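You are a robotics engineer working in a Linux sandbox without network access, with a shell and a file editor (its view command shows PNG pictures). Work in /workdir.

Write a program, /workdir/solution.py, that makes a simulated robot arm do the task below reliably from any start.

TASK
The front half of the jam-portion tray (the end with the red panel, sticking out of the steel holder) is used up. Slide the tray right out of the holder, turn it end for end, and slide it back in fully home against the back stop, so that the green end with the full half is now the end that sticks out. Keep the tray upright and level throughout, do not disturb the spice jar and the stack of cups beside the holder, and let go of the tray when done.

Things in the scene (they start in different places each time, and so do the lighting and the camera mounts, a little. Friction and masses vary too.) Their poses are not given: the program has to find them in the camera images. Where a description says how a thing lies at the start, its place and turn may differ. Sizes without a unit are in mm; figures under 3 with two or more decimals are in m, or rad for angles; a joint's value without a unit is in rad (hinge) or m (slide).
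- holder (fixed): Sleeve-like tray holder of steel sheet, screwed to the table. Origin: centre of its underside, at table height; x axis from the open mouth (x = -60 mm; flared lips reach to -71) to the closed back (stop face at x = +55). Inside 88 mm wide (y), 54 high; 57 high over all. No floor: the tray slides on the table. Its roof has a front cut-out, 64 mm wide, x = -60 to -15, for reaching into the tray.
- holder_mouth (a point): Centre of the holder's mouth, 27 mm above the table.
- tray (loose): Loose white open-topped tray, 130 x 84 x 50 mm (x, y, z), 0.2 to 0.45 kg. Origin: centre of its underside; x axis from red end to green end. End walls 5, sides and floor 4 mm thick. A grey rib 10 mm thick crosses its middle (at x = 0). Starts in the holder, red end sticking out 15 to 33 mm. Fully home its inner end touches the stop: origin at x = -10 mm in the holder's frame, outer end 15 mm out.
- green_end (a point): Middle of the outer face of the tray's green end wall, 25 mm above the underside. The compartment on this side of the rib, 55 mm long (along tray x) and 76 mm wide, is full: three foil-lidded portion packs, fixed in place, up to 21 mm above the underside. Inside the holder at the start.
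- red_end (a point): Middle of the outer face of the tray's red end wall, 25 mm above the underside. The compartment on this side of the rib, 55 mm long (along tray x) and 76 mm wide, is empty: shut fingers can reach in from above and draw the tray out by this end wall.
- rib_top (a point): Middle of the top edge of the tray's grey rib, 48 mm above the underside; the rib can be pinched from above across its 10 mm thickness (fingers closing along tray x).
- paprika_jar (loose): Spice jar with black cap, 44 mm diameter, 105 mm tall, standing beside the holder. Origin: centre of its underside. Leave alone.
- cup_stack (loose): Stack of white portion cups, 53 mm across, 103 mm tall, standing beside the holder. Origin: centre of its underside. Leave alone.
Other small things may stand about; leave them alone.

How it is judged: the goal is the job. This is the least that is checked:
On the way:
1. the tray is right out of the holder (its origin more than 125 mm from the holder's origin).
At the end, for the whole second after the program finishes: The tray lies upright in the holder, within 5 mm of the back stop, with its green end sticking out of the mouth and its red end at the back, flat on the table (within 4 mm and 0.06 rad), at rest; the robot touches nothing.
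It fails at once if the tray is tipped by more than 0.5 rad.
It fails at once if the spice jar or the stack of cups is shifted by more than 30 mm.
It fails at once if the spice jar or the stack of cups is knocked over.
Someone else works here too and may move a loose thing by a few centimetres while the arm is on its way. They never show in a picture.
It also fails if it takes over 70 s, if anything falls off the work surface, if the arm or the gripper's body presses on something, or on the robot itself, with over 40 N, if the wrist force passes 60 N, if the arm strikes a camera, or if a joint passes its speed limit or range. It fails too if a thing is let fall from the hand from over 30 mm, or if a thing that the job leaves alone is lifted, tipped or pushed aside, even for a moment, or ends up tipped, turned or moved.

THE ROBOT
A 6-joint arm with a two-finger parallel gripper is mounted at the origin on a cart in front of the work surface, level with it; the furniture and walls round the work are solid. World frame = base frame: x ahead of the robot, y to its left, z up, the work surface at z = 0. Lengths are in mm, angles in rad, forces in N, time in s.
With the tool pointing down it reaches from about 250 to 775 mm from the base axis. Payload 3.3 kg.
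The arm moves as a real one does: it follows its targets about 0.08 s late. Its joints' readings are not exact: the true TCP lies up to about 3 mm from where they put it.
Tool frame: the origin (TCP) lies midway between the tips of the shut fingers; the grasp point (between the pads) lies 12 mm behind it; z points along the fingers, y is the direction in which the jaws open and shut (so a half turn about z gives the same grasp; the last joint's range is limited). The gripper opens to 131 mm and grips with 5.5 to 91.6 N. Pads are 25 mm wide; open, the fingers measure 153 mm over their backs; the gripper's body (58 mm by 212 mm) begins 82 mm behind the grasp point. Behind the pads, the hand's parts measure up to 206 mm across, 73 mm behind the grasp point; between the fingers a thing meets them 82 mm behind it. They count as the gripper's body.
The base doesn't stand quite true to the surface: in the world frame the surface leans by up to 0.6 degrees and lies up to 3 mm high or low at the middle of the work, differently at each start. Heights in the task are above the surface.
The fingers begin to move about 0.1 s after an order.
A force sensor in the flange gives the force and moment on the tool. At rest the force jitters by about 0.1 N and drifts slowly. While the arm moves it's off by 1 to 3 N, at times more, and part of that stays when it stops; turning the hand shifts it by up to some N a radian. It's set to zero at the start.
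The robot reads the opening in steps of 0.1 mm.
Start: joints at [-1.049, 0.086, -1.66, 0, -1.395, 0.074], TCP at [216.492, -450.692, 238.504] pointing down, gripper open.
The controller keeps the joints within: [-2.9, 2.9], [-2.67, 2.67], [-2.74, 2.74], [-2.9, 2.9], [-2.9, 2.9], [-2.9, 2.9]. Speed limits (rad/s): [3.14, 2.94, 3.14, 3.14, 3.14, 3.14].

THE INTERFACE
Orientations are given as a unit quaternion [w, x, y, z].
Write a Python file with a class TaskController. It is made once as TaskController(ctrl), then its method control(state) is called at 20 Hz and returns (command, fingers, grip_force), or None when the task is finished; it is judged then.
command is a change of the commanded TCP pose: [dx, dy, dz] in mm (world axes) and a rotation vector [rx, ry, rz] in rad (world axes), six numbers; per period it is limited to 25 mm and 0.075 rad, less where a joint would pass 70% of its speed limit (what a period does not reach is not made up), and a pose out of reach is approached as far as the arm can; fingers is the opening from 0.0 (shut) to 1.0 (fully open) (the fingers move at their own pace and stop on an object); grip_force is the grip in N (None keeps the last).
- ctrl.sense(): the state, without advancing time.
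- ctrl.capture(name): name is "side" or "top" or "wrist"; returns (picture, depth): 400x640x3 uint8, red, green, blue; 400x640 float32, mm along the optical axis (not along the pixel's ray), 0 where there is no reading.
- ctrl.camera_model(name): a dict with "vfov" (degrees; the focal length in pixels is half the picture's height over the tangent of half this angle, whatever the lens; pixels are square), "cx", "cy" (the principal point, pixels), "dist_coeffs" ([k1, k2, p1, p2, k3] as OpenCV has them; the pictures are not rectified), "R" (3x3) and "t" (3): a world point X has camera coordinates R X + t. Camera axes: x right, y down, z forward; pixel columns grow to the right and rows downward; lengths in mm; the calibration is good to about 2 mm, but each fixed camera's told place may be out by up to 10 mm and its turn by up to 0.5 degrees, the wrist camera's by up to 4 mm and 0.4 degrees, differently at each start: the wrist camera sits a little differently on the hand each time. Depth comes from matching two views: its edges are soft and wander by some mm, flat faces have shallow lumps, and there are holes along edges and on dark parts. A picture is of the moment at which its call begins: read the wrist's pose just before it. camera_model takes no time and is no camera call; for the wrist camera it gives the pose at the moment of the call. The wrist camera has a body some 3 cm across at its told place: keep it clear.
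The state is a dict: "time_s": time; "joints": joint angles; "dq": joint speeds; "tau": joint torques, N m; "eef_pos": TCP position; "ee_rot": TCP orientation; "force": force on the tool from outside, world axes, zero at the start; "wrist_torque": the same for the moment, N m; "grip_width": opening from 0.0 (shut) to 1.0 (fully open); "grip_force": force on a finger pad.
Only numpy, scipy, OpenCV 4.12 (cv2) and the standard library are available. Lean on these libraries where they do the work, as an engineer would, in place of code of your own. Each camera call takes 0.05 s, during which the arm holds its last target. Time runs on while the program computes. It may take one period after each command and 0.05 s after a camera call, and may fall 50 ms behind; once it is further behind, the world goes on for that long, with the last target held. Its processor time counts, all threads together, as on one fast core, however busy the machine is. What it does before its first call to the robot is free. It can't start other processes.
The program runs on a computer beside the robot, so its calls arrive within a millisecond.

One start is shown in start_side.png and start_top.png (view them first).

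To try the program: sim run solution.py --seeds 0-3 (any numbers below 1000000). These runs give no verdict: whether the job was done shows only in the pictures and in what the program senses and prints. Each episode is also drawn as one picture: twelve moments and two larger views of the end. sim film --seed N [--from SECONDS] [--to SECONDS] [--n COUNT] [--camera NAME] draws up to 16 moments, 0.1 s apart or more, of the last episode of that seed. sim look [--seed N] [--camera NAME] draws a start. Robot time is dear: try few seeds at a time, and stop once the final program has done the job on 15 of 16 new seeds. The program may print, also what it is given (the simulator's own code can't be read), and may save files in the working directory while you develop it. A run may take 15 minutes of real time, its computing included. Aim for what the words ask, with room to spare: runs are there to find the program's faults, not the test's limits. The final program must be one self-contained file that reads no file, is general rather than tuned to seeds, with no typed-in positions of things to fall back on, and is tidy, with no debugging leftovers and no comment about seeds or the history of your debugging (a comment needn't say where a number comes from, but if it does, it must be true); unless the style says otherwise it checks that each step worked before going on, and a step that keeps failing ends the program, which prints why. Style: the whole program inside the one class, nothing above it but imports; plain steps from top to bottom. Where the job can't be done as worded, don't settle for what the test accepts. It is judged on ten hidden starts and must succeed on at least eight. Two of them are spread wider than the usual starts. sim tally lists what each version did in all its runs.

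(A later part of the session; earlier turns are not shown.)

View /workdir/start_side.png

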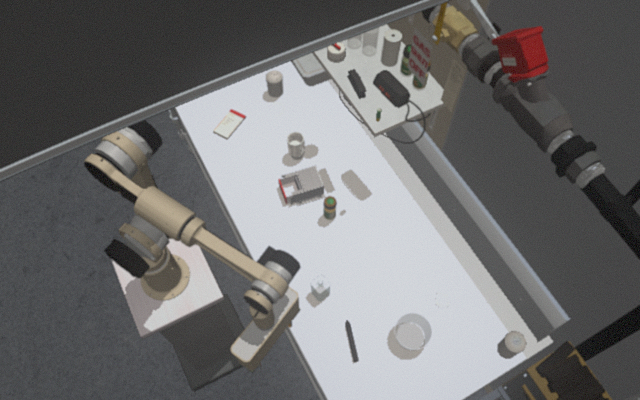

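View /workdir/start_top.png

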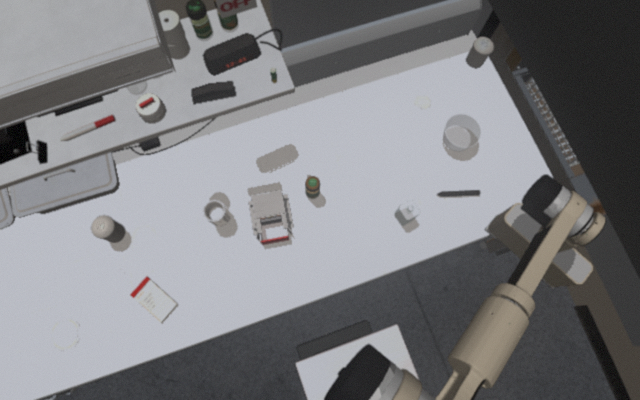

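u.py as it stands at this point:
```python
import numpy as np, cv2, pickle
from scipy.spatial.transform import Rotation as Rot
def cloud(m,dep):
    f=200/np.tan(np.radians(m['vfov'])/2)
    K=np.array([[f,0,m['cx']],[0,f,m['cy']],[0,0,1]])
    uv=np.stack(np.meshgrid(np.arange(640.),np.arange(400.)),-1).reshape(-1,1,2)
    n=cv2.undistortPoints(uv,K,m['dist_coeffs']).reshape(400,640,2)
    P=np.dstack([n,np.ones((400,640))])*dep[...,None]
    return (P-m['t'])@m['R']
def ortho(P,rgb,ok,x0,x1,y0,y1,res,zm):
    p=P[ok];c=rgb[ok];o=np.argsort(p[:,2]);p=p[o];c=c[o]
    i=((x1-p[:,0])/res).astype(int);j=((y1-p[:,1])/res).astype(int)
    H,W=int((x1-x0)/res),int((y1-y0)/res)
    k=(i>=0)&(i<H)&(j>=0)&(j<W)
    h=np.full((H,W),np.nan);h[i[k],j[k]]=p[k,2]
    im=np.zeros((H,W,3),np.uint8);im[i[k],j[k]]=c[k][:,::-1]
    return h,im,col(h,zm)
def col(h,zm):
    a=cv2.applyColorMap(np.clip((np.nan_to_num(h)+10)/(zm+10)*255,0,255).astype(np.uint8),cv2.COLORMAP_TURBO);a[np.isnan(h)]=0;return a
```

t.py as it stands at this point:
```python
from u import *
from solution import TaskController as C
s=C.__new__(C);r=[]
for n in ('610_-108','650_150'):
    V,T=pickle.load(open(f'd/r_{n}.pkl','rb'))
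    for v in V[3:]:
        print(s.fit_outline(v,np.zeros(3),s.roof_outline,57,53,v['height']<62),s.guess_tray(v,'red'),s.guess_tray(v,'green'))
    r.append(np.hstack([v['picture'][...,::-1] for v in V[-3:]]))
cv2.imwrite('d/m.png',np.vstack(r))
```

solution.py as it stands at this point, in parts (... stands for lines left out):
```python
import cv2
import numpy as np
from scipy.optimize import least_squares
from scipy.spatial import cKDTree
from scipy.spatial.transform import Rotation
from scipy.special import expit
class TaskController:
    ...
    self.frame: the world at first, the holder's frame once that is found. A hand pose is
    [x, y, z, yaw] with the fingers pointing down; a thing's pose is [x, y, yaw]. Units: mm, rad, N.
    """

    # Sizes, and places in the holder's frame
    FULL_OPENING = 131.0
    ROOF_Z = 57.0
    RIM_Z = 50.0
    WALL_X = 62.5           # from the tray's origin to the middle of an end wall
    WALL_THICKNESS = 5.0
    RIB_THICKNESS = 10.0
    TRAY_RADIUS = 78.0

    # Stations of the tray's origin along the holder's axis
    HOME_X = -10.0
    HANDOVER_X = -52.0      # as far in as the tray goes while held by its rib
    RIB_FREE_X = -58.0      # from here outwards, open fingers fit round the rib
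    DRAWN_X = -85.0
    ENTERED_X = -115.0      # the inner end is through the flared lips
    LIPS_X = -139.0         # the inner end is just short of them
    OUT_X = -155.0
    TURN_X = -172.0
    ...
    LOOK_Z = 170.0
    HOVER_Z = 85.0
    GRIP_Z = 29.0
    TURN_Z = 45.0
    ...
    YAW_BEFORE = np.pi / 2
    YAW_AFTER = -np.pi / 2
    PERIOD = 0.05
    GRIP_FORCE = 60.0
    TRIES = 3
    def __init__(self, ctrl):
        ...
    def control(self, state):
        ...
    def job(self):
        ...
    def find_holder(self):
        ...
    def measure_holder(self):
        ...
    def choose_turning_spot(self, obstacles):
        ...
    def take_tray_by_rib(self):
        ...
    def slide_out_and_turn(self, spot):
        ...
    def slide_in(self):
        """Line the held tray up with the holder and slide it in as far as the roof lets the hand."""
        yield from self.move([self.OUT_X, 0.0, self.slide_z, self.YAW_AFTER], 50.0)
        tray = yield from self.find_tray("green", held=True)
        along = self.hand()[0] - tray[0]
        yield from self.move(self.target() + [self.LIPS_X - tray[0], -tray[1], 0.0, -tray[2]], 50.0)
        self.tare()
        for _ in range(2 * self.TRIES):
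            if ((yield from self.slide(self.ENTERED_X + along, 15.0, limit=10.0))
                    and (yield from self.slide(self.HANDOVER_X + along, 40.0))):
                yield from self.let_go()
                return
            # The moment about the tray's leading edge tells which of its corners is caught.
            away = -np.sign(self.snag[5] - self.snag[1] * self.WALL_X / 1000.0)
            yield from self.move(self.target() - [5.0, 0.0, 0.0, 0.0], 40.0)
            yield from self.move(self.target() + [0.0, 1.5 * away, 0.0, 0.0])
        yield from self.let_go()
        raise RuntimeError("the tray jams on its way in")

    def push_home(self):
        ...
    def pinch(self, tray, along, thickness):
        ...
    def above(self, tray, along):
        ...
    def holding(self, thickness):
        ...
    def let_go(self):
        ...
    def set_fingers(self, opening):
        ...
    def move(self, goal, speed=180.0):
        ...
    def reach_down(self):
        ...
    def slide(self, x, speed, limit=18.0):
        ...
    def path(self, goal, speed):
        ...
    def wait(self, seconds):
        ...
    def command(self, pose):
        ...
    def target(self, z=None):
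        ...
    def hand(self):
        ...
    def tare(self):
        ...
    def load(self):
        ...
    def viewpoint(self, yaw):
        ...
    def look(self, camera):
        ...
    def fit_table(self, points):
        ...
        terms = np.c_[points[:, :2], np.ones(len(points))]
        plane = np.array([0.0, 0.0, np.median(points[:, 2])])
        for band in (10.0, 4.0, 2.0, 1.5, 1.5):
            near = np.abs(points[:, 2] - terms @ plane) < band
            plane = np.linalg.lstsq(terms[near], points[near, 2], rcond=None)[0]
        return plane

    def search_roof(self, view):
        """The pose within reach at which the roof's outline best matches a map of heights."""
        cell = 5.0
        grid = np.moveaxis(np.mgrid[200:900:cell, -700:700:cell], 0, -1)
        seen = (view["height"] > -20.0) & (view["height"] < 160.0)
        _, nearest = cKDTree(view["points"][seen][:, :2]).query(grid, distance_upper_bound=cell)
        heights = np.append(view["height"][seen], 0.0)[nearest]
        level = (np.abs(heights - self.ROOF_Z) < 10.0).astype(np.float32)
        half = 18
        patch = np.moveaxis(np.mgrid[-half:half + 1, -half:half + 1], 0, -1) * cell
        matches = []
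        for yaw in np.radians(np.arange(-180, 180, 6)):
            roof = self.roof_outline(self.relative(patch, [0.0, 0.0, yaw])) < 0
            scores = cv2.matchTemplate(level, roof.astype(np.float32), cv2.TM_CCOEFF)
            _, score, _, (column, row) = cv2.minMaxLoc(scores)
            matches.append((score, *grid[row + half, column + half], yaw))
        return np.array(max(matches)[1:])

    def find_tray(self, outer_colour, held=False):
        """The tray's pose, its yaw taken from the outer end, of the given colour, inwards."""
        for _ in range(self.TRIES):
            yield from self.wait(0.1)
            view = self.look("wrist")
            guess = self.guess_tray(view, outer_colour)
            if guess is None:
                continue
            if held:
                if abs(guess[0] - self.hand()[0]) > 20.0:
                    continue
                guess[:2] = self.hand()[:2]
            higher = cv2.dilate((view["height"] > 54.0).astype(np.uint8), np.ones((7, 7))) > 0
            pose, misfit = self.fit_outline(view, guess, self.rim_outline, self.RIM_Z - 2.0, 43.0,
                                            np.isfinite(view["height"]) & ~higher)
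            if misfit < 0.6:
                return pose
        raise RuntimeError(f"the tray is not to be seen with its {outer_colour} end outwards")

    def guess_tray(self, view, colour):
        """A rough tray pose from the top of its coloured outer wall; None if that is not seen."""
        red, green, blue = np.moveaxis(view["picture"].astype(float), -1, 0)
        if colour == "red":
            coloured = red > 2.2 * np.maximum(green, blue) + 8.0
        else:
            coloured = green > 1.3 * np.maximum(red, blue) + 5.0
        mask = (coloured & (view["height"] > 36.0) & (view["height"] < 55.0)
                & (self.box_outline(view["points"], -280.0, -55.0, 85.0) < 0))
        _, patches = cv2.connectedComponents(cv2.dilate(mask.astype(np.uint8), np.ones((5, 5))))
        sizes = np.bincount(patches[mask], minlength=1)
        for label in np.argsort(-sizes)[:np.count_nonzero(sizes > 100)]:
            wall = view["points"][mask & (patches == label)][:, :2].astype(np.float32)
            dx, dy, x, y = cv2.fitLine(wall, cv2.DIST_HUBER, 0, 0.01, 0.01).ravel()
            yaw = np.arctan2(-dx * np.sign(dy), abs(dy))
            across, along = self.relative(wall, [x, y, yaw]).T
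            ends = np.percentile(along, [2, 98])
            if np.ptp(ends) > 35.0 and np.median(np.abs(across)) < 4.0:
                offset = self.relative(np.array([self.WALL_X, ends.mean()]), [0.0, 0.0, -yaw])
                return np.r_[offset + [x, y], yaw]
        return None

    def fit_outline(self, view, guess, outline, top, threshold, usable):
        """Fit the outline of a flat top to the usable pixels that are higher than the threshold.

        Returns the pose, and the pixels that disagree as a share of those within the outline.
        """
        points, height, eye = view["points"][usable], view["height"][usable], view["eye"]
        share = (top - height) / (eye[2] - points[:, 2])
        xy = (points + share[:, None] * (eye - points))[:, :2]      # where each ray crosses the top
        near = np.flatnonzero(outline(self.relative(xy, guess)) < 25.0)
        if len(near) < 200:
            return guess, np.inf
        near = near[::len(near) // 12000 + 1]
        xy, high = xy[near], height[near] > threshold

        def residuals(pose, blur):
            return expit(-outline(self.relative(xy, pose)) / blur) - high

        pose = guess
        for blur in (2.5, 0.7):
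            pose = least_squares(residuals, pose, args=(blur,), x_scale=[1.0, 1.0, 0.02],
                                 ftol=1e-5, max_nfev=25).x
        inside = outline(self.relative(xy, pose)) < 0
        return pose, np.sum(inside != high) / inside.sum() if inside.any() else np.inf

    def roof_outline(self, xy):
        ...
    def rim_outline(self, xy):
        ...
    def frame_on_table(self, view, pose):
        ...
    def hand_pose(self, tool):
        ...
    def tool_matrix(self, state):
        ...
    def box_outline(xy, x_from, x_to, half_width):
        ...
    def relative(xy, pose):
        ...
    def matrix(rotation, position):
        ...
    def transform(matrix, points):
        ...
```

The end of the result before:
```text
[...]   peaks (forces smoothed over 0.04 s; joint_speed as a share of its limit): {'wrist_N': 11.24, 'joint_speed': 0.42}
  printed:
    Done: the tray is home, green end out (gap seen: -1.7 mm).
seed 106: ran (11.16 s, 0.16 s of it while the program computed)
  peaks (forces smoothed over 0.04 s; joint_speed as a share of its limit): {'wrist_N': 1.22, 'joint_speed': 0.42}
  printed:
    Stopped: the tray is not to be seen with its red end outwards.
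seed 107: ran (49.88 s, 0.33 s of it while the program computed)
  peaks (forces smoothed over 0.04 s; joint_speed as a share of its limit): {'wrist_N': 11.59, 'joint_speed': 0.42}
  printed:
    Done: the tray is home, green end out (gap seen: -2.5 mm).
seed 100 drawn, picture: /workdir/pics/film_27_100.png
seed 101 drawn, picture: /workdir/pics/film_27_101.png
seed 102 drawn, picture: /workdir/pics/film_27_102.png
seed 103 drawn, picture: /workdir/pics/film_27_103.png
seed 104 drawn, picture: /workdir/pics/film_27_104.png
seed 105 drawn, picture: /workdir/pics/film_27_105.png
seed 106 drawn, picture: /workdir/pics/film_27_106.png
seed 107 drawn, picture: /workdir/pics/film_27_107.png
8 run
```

```bash
cd /workdir; cat solution.py tail.py > dbg.py; sim run dbg.py --seeds 103-104; sim run dbg.py --seeds 106; cat > t.py <<'E'
from u import *
import glob,os
from solution import TaskController as C
s=C.__new__(C);r=[]
for f in sorted(glob.glob('d/r_*'),key=os.path.getmtime)[-3:]:
    V,T=pickle.load(open(f,'rb'));v=V[-1]
    print(f,[s.guess_tray(v,'red') for v in V[3:]])
    r.append(np.hstack([v['picture'][...,::-1],col(v['height'],70)]))
cv2.imwrite('d/m.png',np.vstack(r))
E
python3 t.py
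```

View /workdir/d/m.png

```text
seed 103: ran (10.11 s, 0.06 s of it while the program computed)
  peaks (forces smoothed over 0.04 s; joint_speed as a share of its limit): {'wrist_N': 0.87, 'joint_speed': 0.42}
  printed:
    0.0 roof_outline [638.793  33.941   0.316] mis 0.16 hand [ 216.41 -450.47  238.08   -1.12] 
    3.9 roof_outline [-10.262 -15.42   -0.005] mis 0.05 hand [-64.54  44.71 170.36  -1.57] 
    8.3 roof_outline [ -4.475 -20.237  -0.01 ] mis 0.04 hand [-64.99 -45.33 170.47   1.57] 
    spot [-172.    0.]
    Stopped: the tray is not to be seen with its red end outwards.
    holder 637_14 0.31 fix [ 1.9 -2.6  0.1]
seed 104: ran (11.82 s, 0.27 s of it while the program computed)
  peaks (forces smoothed over 0.04 s; joint_speed as a share of its limit): {'wrist_N': 1.11, 'joint_speed': 0.42}
  printed:
    0.0 roof_outline [587.53   50.216  -0.333] mis 0.22 hand [ 216.43 -450.46  238.07   -1.12] 
    4.2 roof_outline [11.874 -0.53  -0.016] mis 0.05 hand [-65.21  44.54 170.35  -1.57] 
    8.6 roof_outline [12.578 -4.831 -0.025] mis 0.05 hand [-64.77 -45.08 170.47   1.57] 
    spot [-172.    0.]
    8.8 rim_outline [-19.235  -0.152  -0.006] mis 0.17 hand [-76.05 -43.28 165.43   1.59] [49.9, 48.8, 57.5]
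    Stopped: the tray is not to be seen with its red end outwards.
    holder 598_43 -0.35 fix [ 2.1  0.3 -0.1]
seed 103 drawn, picture: /workdir/pics/film_29_103.png
seed 104 drawn, picture: /workdir/pics/film_29_104.png
2 run
seed 106: ran (11.16 s, 0.16 s of it while the program computed)
  peaks (forces smoothed over 0.04 s; joint_speed as a share of its limit): {'wrist_N': 1.22, 'joint_speed': 0.42}
  printed:
    0.0 roof_outline [600.394 -75.128  -0.04 ] mis 0.17 hand [ 216.41 -450.47  238.08   -1.12] 
    3.5 roof_outline [ 2.629  5.46  -0.004] mis 0.06 hand [-65.23  45.12 170.4   -1.57] 
    7.9 roof_outline [ 4.66   5.082 -0.011] mis 0.05 hand [-64.74 -45.32 170.41   1.57] 
    spot [-172.    0.]
    8.1 rim_outline [-9.231  1.482  0.021] mis 0.21 hand [-68.16 -50.56 171.71   1.58] [49.8, 57.7, 57.8]
    Stopped: the tray is not to be seen with its red end outwards.
    holder 604_-70 -0.05 fix [-0.  -1.5 -0. ]
seed 106 drawn, picture: /workdir/pics/film_30_106.png
1 run
d/r_637_14.pkl [None, None, None]
d/r_598_43.pkl [array([-1.87039213e+01,  1.61569372e+01,  1.41247073e-02]), None, None, None]
d/r_604_-70.pkl [array([-8.97625906e+00,  1.85100782e+01,  9.95655451e-03]), None, None, None]
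```

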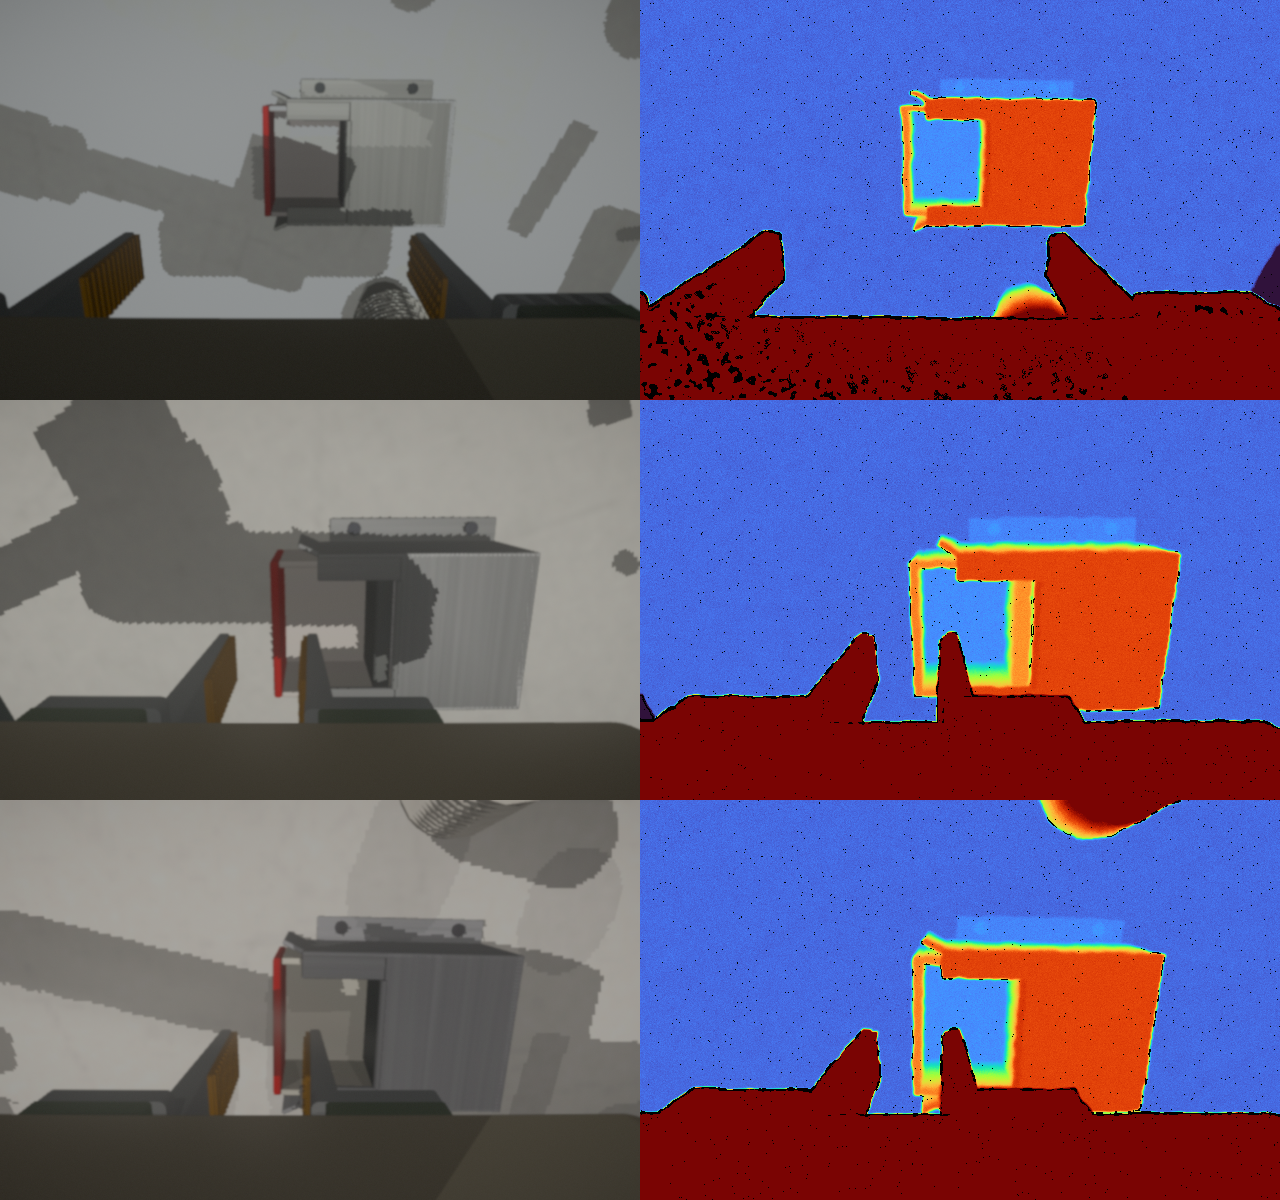

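```bash
cd /workdir; cp solution.py d/old.py; python3 - <<'E'
s=open('solution.py').read()
def rep(a,b):
    global s
    assert s.count(a)==1,a
    s=s.replace(a,b)
def sec(a,b,t):
    global s
    s=s[:s.index(a)]+t+s[s.index(b):]
sec("    def search_roof","        near = np.flatnonzero",'''    def search_roof(self, view):
        """A rough pose of the holder, anywhere within reach."""
        seen = np.isfinite(view["height"])
        level = np.abs(view["height"][seen] - self.ROOF_Z) < 10.0
        return self.search(view["points"][seen][level, :2], 1.0, self.roof_outline, cv2.TM_CCOEFF,
                           low=(200.0, -700.0), high=(900.0, 700.0), cell=5.0, degrees=range(-180, 180, 6))

    def search_rim(self, view, usable):
        """A rough pose of the tray, in or before the holder; hidden parts count for nothing."""
        votes = np.where(view["height"][usable] > 43.0, 1.0, -1.0)
        return self.search(self.crossings(view, usable, self.RIB_Z), votes, self.rim_outline, cv2.TM_CCORR,
                           low=(-320.0, -160.0), high=(96.0, 160.0), cell=2.0, degrees=range(-30, 31, 2))

    def search(self, xy, votes, outline, method, low, high, cell, degrees):
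        """Map the votes cast at xy between two corners; return the pose of the outline's best match."""
        inside = np.all((xy >= low) & (xy < high), axis=1)
        chart = np.zeros((np.subtract(high, low) / cell).astype(int) + 1, np.float32)
        cells = np.rint((xy[inside] - low) / cell).astype(int)
        chart[tuple(cells.T)] = np.broadcast_to(votes, len(xy))[inside]
        half = round(90.0 / cell)
        patch = np.moveaxis(np.mgrid[-half:half + 1, -half:half + 1], 0, -1) * cell
        matches = []
        for yaw in np.radians(degrees):
            shape = outline(self.relative(patch, [0.0, 0.0, yaw])) < 0.01
            scores = cv2.matchTemplate(chart, shape.astype(np.float32), method)
            _, score, _, (column, row) = cv2.minMaxLoc(scores)
            matches.append((score, low[0] + (row + half) * cell, low[1] + (column + half) * cell, yaw))
        return np.array(max(matches)[1:])

    def find_tray(self, outer_colour):
        """The tray's pose, its yaw taken from the outer end, of the given colour, inwards."""
        for _ in range(self.TRIES):
            yield from self.wait(0.1)
            view = self.look("wrist")
            pose, misfit = self.fit_tray(view)
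            if misfit < 0.7 and (self.outer_redness(view, pose) > 0) == (outer_colour == "red"):
                return pose
        raise RuntimeError(f"the tray is not to be seen with its {outer_colour} end outwards")

    def fit_tray(self, view):
        """Fit the tray's rim to the pixels that neither the roof nor the hand covers."""
        covered = cv2.dilate((view["height"] > 54.5).astype(np.uint8), np.ones((7, 7))) > 0
        usable = np.isfinite(view["height"]) & ~covered
        return self.fit_outline(view, self.search_rim(view, usable), self.rim_outline,
                                self.RIB_Z, 43.0, usable)

    def outer_redness(self, view, tray):
        """How much redder than the table the tray's outer wall is; negative if it is greener."""
        xy = self.relative(view["points"][..., :2], tray)
        wall = (self.box_outline(xy, -66.0, -59.0, 40.0) < 0) & (np.abs(view["height"] - self.RIB_Z) < 7.0)
        table = np.abs(view["height"]) < 2.0
        red, green, _ = np.moveaxis(view["picture"].astype(float), -1, 0)
        redness = (red - green) / (red + green + 10.0)
        return redness[wall].mean() - np.median(redness[table])

    def crossings(self, view, usable, height):
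        """The places (x, y) where the usable pixels' rays pass through the given height."""
        points, eye = view["points"][usable], view["eye"]
        share = (height - view["height"][usable]) / (eye[2] - points[:, 2])
        return (points + share[:, None] * (eye - points))[:, :2]

    def fit_outline(self, view, guess, outline, top, threshold, usable):
        """Fit the outline of a flat top to the usable pixels that are higher than the threshold.

        Returns the pose, and the pixels that disagree as a share of those within the outline.
        """
        xy, height = self.crossings(view, usable, top), view["height"][usable]
''')
rep("    RIM_Z = 50.0\n","    RIM_Z = 50.0\n    RIB_Z = 48.0\n")
rep('''"green", held=True)
''','''"green")
        if np.linalg.norm(tray[:2] - self.hand()[:2]) > 15.0:
            raise RuntimeError("the tray has shifted too far in the hand")
''')
open('solution.py','w').write(s)
E
cat > t.py <<'E'
from u import *
import glob,os,time
np.set_printoptions(suppress=True,precision=2,linewidth=200)
from solution import TaskController as C
s=C.__new__(C)
for f in sorted(glob.glob('d/r_*'),key=os.path.getmtime):
    V,T=pickle.load(open(f,'rb'));V=[{k:(x.astype(float) if k!='picture' else x) for k,x in v.items()} for v in V]
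    v=V[0];print(f,*s.fit_outline(v,s.search_roof(v),s.roof_outline,57,35,v['height']<75))
    for v in V[3:]:
        t=time.process_time();p,m=s.fit_tray(v);print('    %7.1f %5.1f %6.3f mis %.2f red %.2f  %.2fs'%(*p,m,s.outer_redness(v,p),time.process_time()-t))
E
OPENBLAS_NUM_THREADS=1 python3 t.py
```

```text
d/r_610_-108.pkl [ 610.55 -107.27   -0.45] 0.16294642857142858
      -11.0   0.5  0.003 mis 0.25 red 0.75  0.10s
      -12.4  -0.6 -0.005 mis 0.35 red 0.68  0.09s
      -85.6   0.2 -0.006 mis 0.25 red 0.77  0.10s
      -85.5   0.1 -0.004 mis 0.21 red 0.77  0.09s
     -154.3  -0.0  0.001 mis 0.30 red -0.68  0.09s
      -52.3   0.4  0.002 mis 0.30 red -0.63  0.09s
       -7.7  -1.2 -0.003 mis 0.24 red -0.57  0.09s
d/r_650_150.pkl [646.81 164.68   0.4 ] 0.19530416221985059
      -19.5   0.5  0.006 mis 0.17 red 0.50  0.08s
      -21.5  -0.9 -0.003 mis 0.17 red 0.50  0.07s
      -85.3  -0.2 -0.005 mis 0.21 red 0.75  0.08s
      -85.4  -0.3 -0.005 mis 0.21 red 0.74  0.08s
     -154.7  -0.3  0.002 mis 0.32 red -0.31  0.09s
      -52.4   0.7  0.008 mis 0.28 red -0.24  0.08s
       -8.3   1.3  0.000 mis 0.28 red -0.30  0.08s
d/r_662_-52.pkl [663.75 -56.58   0.07] 0.197459584295612
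      -24.7   0.6 -0.008 mis 0.18 red 0.66  0.06s
      -25.6   0.3  0.005 mis 0.14 red 0.67  0.07s
      -85.6   1.5  0.004 mis 0.20 red 0.71  0.07s
      -85.6   1.4  0.004 mis 0.17 red 0.72  0.07s
     -154.4  -0.2 -0.001 mis 0.32 red -0.69  0.08s
      -53.1  -0.7  0.003 mis 0.23 red -0.69  0.08s
       -7.8   0.8  0.002 mis 0.36 red -0.55  0.07s
d/r_631_-26.pkl [642.92 -23.78  -0.38] 0.18244803695150116
      -15.1   1.0  0.014 mis 0.30 red 0.72  0.08s
      -15.6  -0.8 -0.004 mis 0.18 red 0.76  0.07s
      -85.2   0.0 -0.007 mis 0.21 red 0.76  0.07s
      -85.3   0.1 -0.007 mis 0.20 red 0.78  0.07s
     -154.7  -0.1  0.001 mis 0.34 red -0.62  0.08s
      -53.3  -1.5 -0.000 mis 0.24 red -0.61  0.07s
       -7.9  -1.8 -0.014 mis 0.22 red -0.55  0.07s
d/r_612_24.pkl [611.08  27.41  -0.18] 0.18649885583524028
      -25.6  -0.3 -0.016 mis 0.17 red 0.68  0.07s
      -26.3   0.1  0.000 mis 0.15 red 0.71  0.07s
      -85.5   1.0 -0.004 mis 0.20 red 0.77  0.07s
      -85.6   1.1 -0.004 mis 0.20 red 0.77  0.07s
     -154.4   0.0 -0.002 mis 0.30 red -0.72  0.07s
      -53.4  -0.6  0.011 mis 0.20 red -0.68  0.07s
       -8.2  -1.2  0.003 mis 0.33 red -0.57  0.06s
d/r_653_-29.pkl [645.07 -27.25  -0.36] 0.19977678571428573
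      -15.7   0.2 -0.003 mis 0.20 red 0.52  0.07s
      -15.8  -0.1 -0.003 mis 0.15 red 0.50  0.09s
      -85.3   0.9  0.003 mis 0.20 red 0.63  0.07s
      -85.3   1.0 -0.000 mis 0.19 red 0.63  0.08s
     -154.6  -0.1  0.005 mis 0.32 red -0.35  0.08s
      -53.2  -0.4  0.005 mis 0.19 red -0.39  0.08s
       -8.0  -0.8 -0.003 mis 0.23 red -0.37  0.07s
d/r_590_36.pkl [591.28  36.13  -0.1 ] 0.12637362637362637
       -8.8   1.5  0.023 mis 0.26 red 0.68  0.08s
       -8.8  -0.3  0.004 mis 0.25 red 0.75  0.08s
      -85.4   0.8  0.003 mis 0.24 red 0.78  0.08s
      -85.4   0.8  0.002 mis 0.24 red 0.79  0.10s
     -154.5  -0.1  0.002 mis 0.33 red -0.73  0.12s
      -53.5  -0.8  0.004 mis 0.24 red -0.72  0.10s
       -7.4  -0.3  0.016 mis 0.27 red -0.61  0.09s
d/r_530_220.pkl [528.99 222.42  -0.22] 0.20115495668912417
      -21.7  -0.6 -0.004 mis 0.13 red 0.71  0.08s
      -21.7  -0.4 -0.003 mis 0.12 red 0.73  0.07s
      -85.6   0.3 -0.001 mis 0.20 red 0.76  0.07s
      -85.7   0.5 -0.002 mis 0.18 red 0.77  0.07s
     -154.8  -0.1  0.004 mis 0.37 red -0.72  0.08s
      -52.6  -2.8 -0.014 mis 0.20 red -0.73  0.07s
       -9.2  -0.6  0.005 mis 0.21 red -0.64  0.07s
d/r_543_142.pkl [545.23 140.55   0.24] 0.14942528735632185
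      -10.2   0.5  0.005 mis 0.29 red 0.72  0.07s
      -11.2  -0.8 -0.002 mis 0.28 red 0.75  0.08s
      -85.6   0.3 -0.004 mis 0.21 red 0.80  0.08s
      -85.6   0.2 -0.006 mis 0.22 red 0.80  0.08s
     -154.4  -0.2 -0.003 mis 0.34 red -0.70  0.08s
      -53.7  -2.4  0.020 mis 0.23 red -0.72  0.07s
       -8.1  -1.3  0.017 mis 0.22 red -0.58  0.07s
d/r_637_14.pkl [638.85  33.95   0.32] 0.1548974943052392
      -10.7  -0.5  0.002 mis 0.21 red 0.31  0.08s
      -10.6  -0.0  0.009 mis 0.23 red 0.32  0.08s
      -10.7  -0.5 -0.002 mis 0.27 red 0.31  0.07s
d/r_598_43.pkl [587.52  50.22  -0.33] 0.25949367088607594
      -19.2  -0.2 -0.007 mis 0.18 red 0.36  0.07s
      -19.5   0.2  0.008 mis 0.21 red 0.34  0.08s
      -19.5   0.1  0.006 mis 0.18 red 0.34  0.08s
      -19.5   0.3  0.014 mis 0.20 red 0.34  0.08s
d/r_604_-70.pkl [600.39 -75.13  -0.04] 0.17832957110609482
       -9.2   1.6  0.023 mis 0.25 red 0.36  0.07s
       -9.7  -0.4 -0.006 mis 0.18 red 0.29  0.07s
       -9.7  -0.2 -0.002 mis 0.20 red 0.29  0.08s
       -9.7  -0.3 -0.002 mis 0.17 red 0.29  0.07s
```

```bash
cd /workdir; python3 - <<'E'
s=open('solution.py').read()
a='''            if misfit < 0.7 and (self.outer_redness(view, pose) > 0) == (outer_colour == "red"):'''
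assert a in s
s=s.replace(a,'''            if misfit < 0.7 and sign * self.outer_redness(view, pose) > 0.02:''')
s=s.replace('''of the given colour, inwards."""
''','''of the given colour, inwards."""
        sign = {"red": 1.0, "green": -1.0}[outer_colour]
''')
open('solution.py','w').write(s)
E
sim run solution.py --seeds 200-207
```

```text
seed 200: ran (51.42 s, 0.57 s of it while the program computed)
  peaks (forces smoothed over 0.04 s; joint_speed as a share of its limit): {'wrist_N': 9.87, 'joint_speed': 0.41}
  printed:
    Done: the tray is home, green end out (gap seen: -2.8 mm).
seed 201: ran (50.46 s, 0.51 s of it while the program computed)
  peaks (forces smoothed over 0.04 s; joint_speed as a share of its limit): {'wrist_N': 11.7, 'joint_speed': 0.42}
  printed:
    Done: the tray is home, green end out (gap seen: -2.0 mm).
seed 202: ran (49.96 s, 0.51 s of it while the program computed)
  peaks (forces smoothed over 0.04 s; joint_speed as a share of its limit): {'wrist_N': 11.75, 'joint_speed': 0.42}
  printed:
    Done: the tray is home, green end out (gap seen: -1.9 mm).
seed 203: ran (50.46 s, 0.51 s of it while the program computed)
  peaks (forces smoothed over 0.04 s; joint_speed as a share of its limit): {'wrist_N': 11.5, 'joint_speed': 0.42}
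  printed:
    Done: the tray is home, green end out (gap seen: -2.6 mm).
seed 204: ran (50.68 s, 0.57 s of it while the program computed)
  peaks (forces smoothed over 0.04 s; joint_speed as a share of its limit): {'wrist_N': 10.83, 'joint_speed': 0.42}
  printed:
    Done: the tray is home, green end out (gap seen: -1.4 mm).
seed 205: ran (50.74 s, 0.59 s of it while the program computed)
  peaks (forces smoothed over 0.04 s; joint_speed as a share of its limit): {'wrist_N': 11.44, 'joint_speed': 0.42}
  printed:
    Done: the tray is home, green end out (gap seen: -2.0 mm).
seed 206: ran (50.27 s, 0.57 s of it while the program computed)
  peaks (forces smoothed over 0.04 s; joint_speed as a share of its limit): {'wrist_N': 10.86, 'joint_speed': 0.42}
  printed:
    Done: the tray is home, green end out (gap seen: -2.8 mm).
seed 207: ran (50.57 s, 0.57 s of it while the program computed)
  peaks (forces smoothed over 0.04 s; joint_speed as a share of its limit): {'wrist_N': 11.51, 'joint_speed': 0.42}
  printed:
    Done: the tray is home, green end out (gap seen: -2.4 mm).
seed 200 drawn, picture: /workdir/pics/film_38_200.png
seed 201 drawn, picture: /workdir/pics/film_38_201.png
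seed 202 drawn, picture: /workdir/pics/film_38_202.png
seed 203 drawn, picture: /workdir/pics/film_38_203.png
seed 204 drawn, picture: /workdir/pics/film_38_204.png
seed 205 drawn, picture: /workdir/pics/film_38_205.png
seed 206 drawn, picture: /workdir/pics/film_38_206.png
seed 207 drawn, picture: /workdir/pics/film_38_207.png
8 run
```

```bash
cd /workdir; sim run solution.py --seeds 208-215 | grep -v drawn; python3 -c "
import cv2,glob,numpy as np
T=[]
for s in range(200,216):
    I=cv2.imread(glob.glob(f'pics/film_*_{s}.png')[0])
    z=lambda a:cv2.resize(a[40:200,90:230],(280,320),interpolation=cv2.INTER_CUBIC)
    T.append(np.hstack([z(I[:225,:300]),z(I[450:675,900:]),I[700:1020,30:410]]))
for k in (0,1): cv2.imwrite(f'd/e{k}.png',np.vstack([np.hstack(T[8*k+i:8*k+i+2]) for i in (0,2,4,6)]))"; sim tally
```

View /workdir/d/e0.png

View /workdir/d/e1.png

```text
seed 208: ran (50.99 s, 0.34 s of it while the program computed)
  peaks (forces smoothed over 0.04 s; joint_speed as a share of its limit): {'wrist_N': 11.05, 'joint_speed': 0.42}
  printed:
    Done: the tray is home, green end out (gap seen: -2.6 mm).
seed 209: ran (50.45 s, 0.5 s of it while the program computed)
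  peaks (forces smoothed over 0.04 s; joint_speed as a share of its limit): {'wrist_N': 11.83, 'joint_speed': 0.42}
  printed:
    Done: the tray is home, green end out (gap seen: -1.9 mm).
seed 210: ran (49.65 s, 0.45 s of it while the program computed)
  peaks (forces smoothed over 0.04 s; joint_speed as a share of its limit): {'wrist_N': 11.44, 'joint_speed': 0.42}
  printed:
    Done: the tray is home, green end out (gap seen: -2.4 mm).
seed 211: ran (49.93 s, 0.53 s of it while the program computed)
  peaks (forces smoothed over 0.04 s; joint_speed as a share of its limit): {'wrist_N': 10.35, 'joint_speed': 0.42}
  printed:
    Done: the tray is home, green end out (gap seen: -2.3 mm).
seed 212: ran (49.18 s, 0.63 s of it while the program computed)
  peaks (forces smoothed over 0.04 s; joint_speed as a share of its limit): {'wrist_N': 11.57, 'joint_speed': 0.42}
  printed:
    Done: the tray is home, green end out (gap seen: -2.2 mm).
seed 213: ran (50.44 s, 0.54 s of it while the program computed)
  peaks (forces smoothed over 0.04 s; joint_speed as a share of its limit): {'wrist_N': 11.03, 'joint_speed': 0.42}
  printed:
    Done: the tray is home, green end out (gap seen: -2.0 mm).
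seed 214: ran (49.69 s, 0.54 s of it while the program computed)
  peaks (forces smoothed over 0.04 s; joint_speed as a share of its limit): {'wrist_N': 10.4, 'joint_speed': 0.42}
  printed:
    Done: the tray is home, green end out (gap seen: -1.7 mm).
seed 215: ran (49.66 s, 0.51 s of it while the program computed)
  peaks (forces smoothed over 0.04 s; joint_speed as a share of its limit): {'wrist_N': 10.96, 'joint_speed': 0.42}
  printed:
    Done: the tray is home, green end out (gap seen: -3.4 mm).
8 run
version 1, probe.py: 1 runs, on seeds 0; peak wrist force 0 N, highest fall 0 mm, largest shift of a thing to be left alone 0 mm
version 2, probe.py: 3 runs, on seeds 0-1,6; peak wrist force 3 N, highest fall 0 mm, largest shift of a thing to be left alone 0 mm
version 3, dbg.py: 2 runs, on seeds 0-1; peak wrist force 16 N, highest fall 0 mm, largest shift of a thing to be left alone 0 mm
version 4, dbg.py: 2 runs, on seeds 0-1; peak wrist force 13 N, highest fall 0 mm, largest shift of a thing to be left alone 0 mm
version 5, dbg.py: 5 runs, on seeds 2-6; peak wrist force 14 N, highest fall 0 mm, largest shift of a thing to be left alone 0 mm
version 6, inj.py: 2 runs, on seeds 7-8; peak wrist force 62 N, highest fall 0 mm, largest shift of a thing to be left alone 0 mm
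version 7, inj2.py: 2 runs, on seeds 7-8; peak wrist force 37 N, highest fall 0 mm, largest shift of a thing to be left alone 0 mm
version 8, inj2.py: 2 runs, on seeds 7-8; peak wrist force 12 N, highest fall 0 mm, largest shift of a thing to be left alone 0 mm
version 9, solution.py: 8 runs, on seeds 100-107; peak wrist force 12 N, highest fall 0 mm, largest shift of a thing to be left alone 0 mm
version 10, dbg.py: 3 runs, on seeds 103-104,106; peak wrist force 1 N, highest fall 0 mm, largest shift of a thing to be left alone 0 mm
version 11, solution.py as it stands: 16 runs, on seeds 200-215; peak wrist force 12 N, highest fall 0 mm, largest shift of a thing to be left alone 0 mm
```

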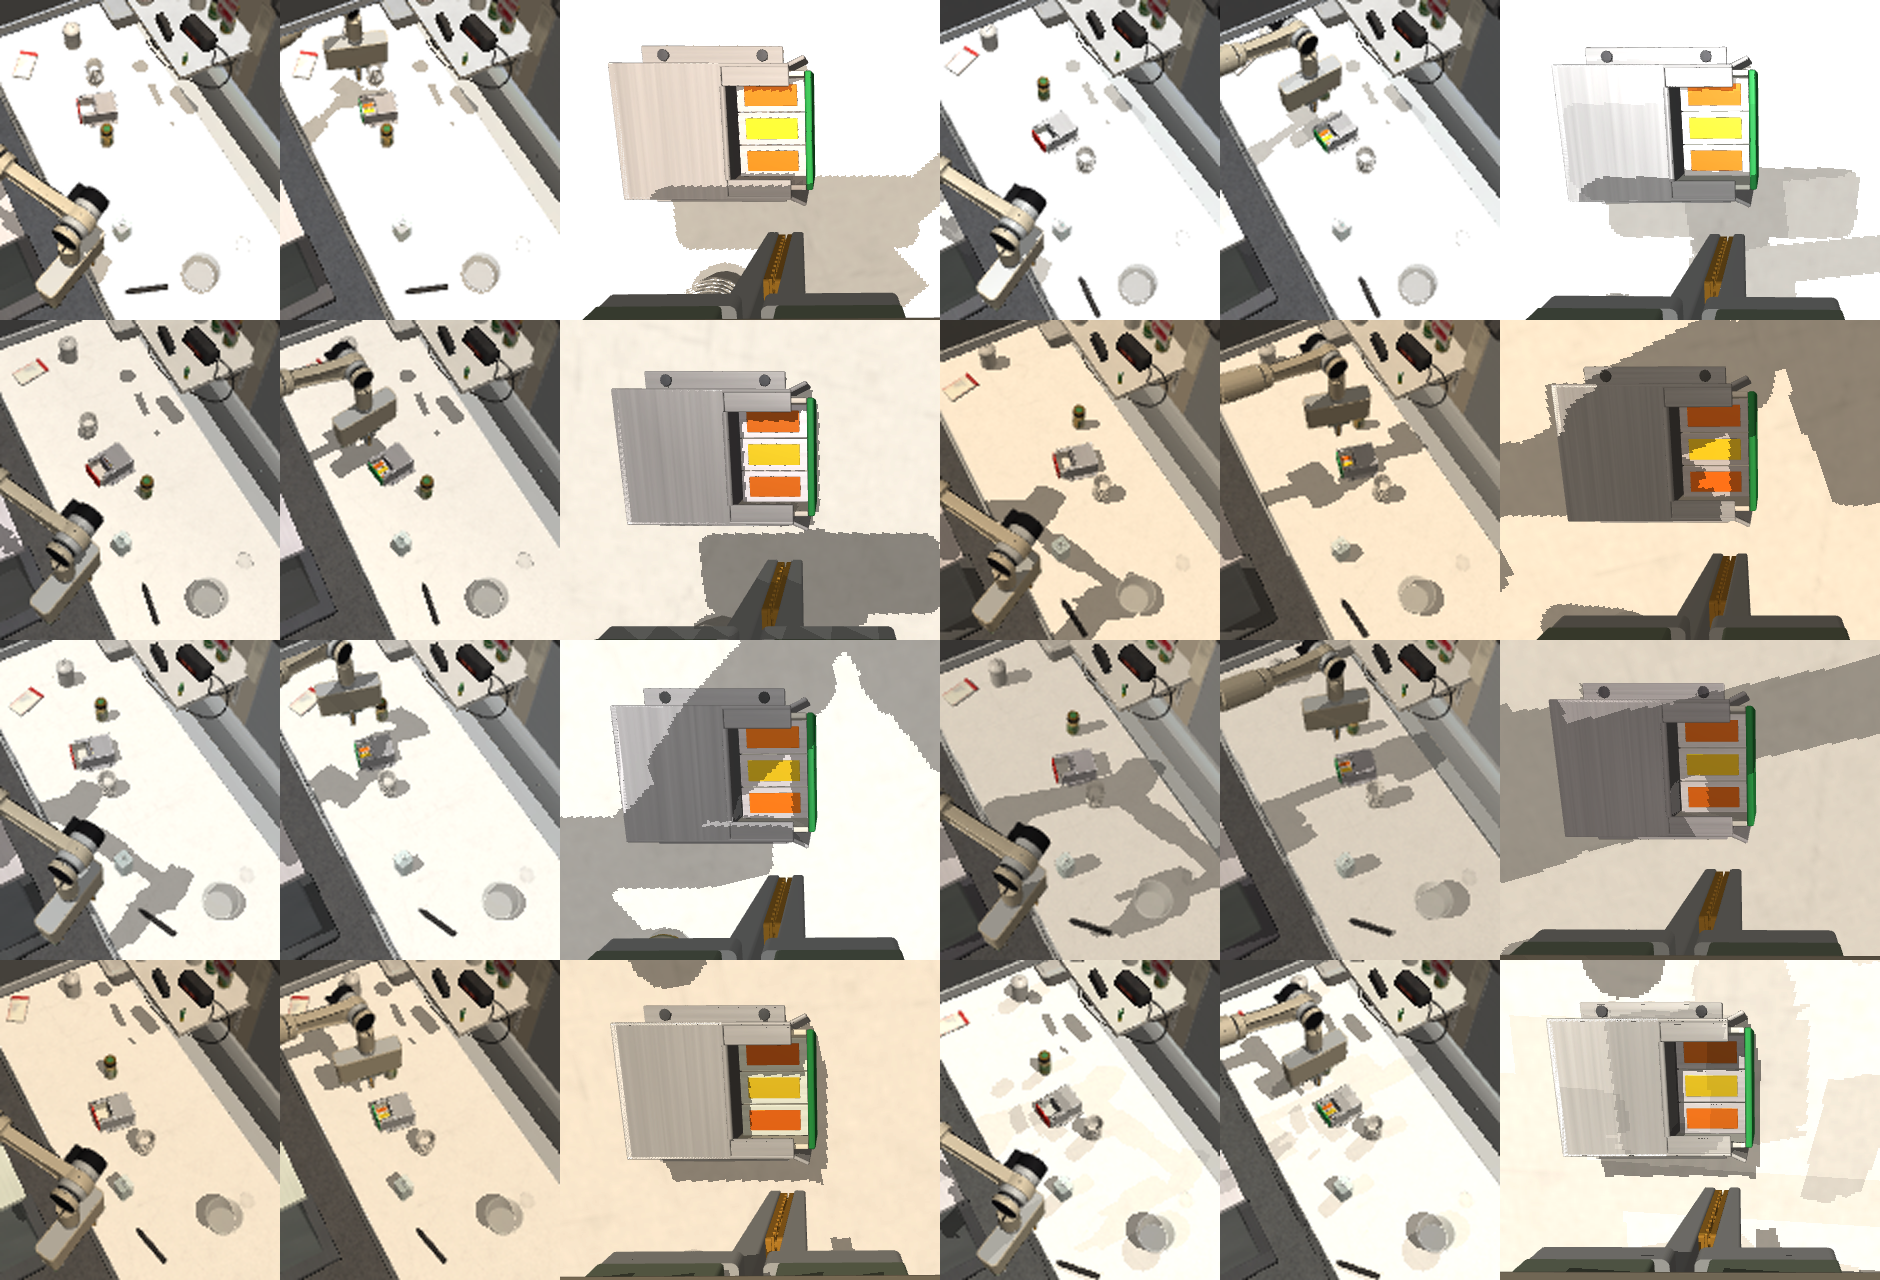

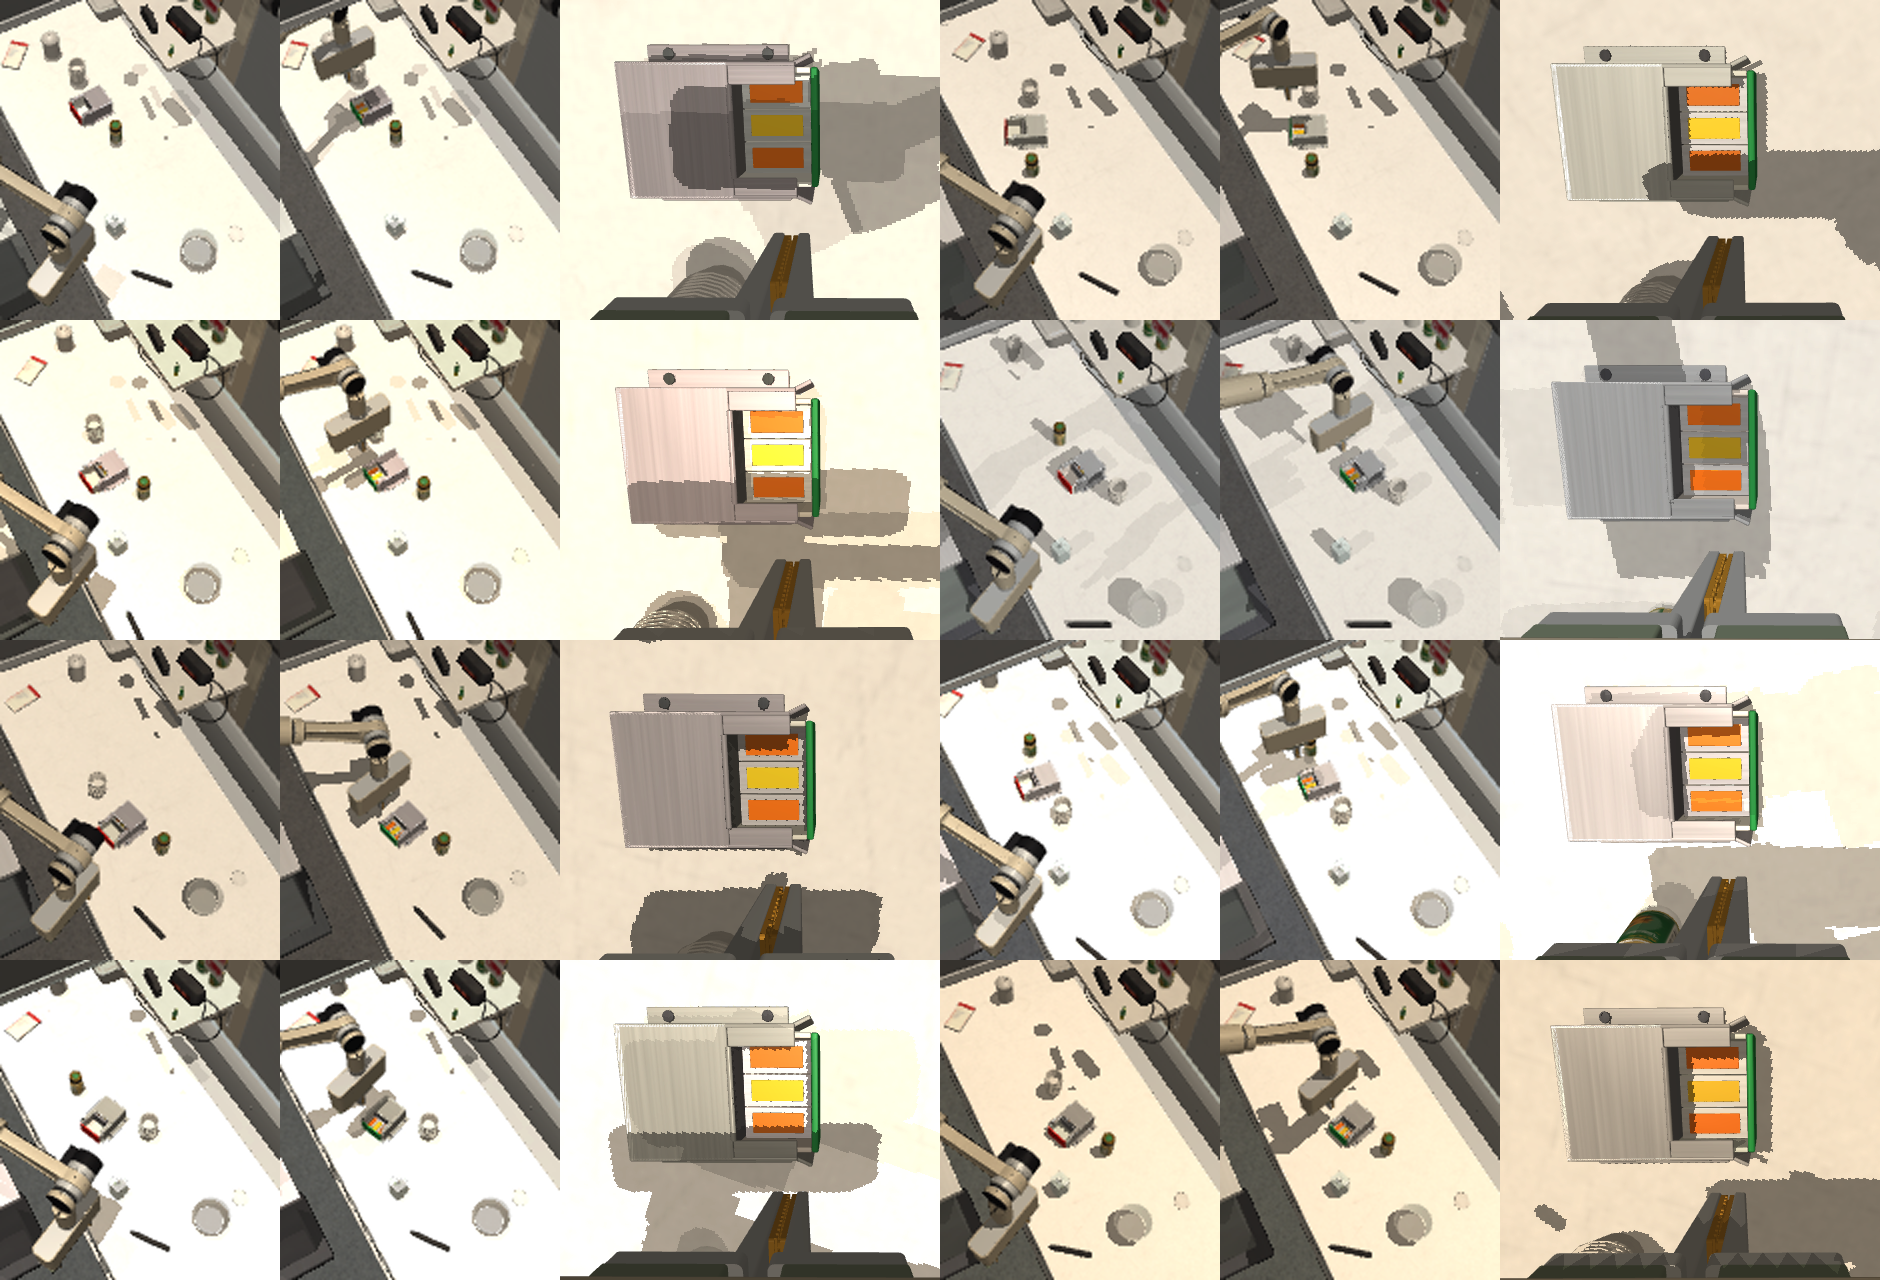

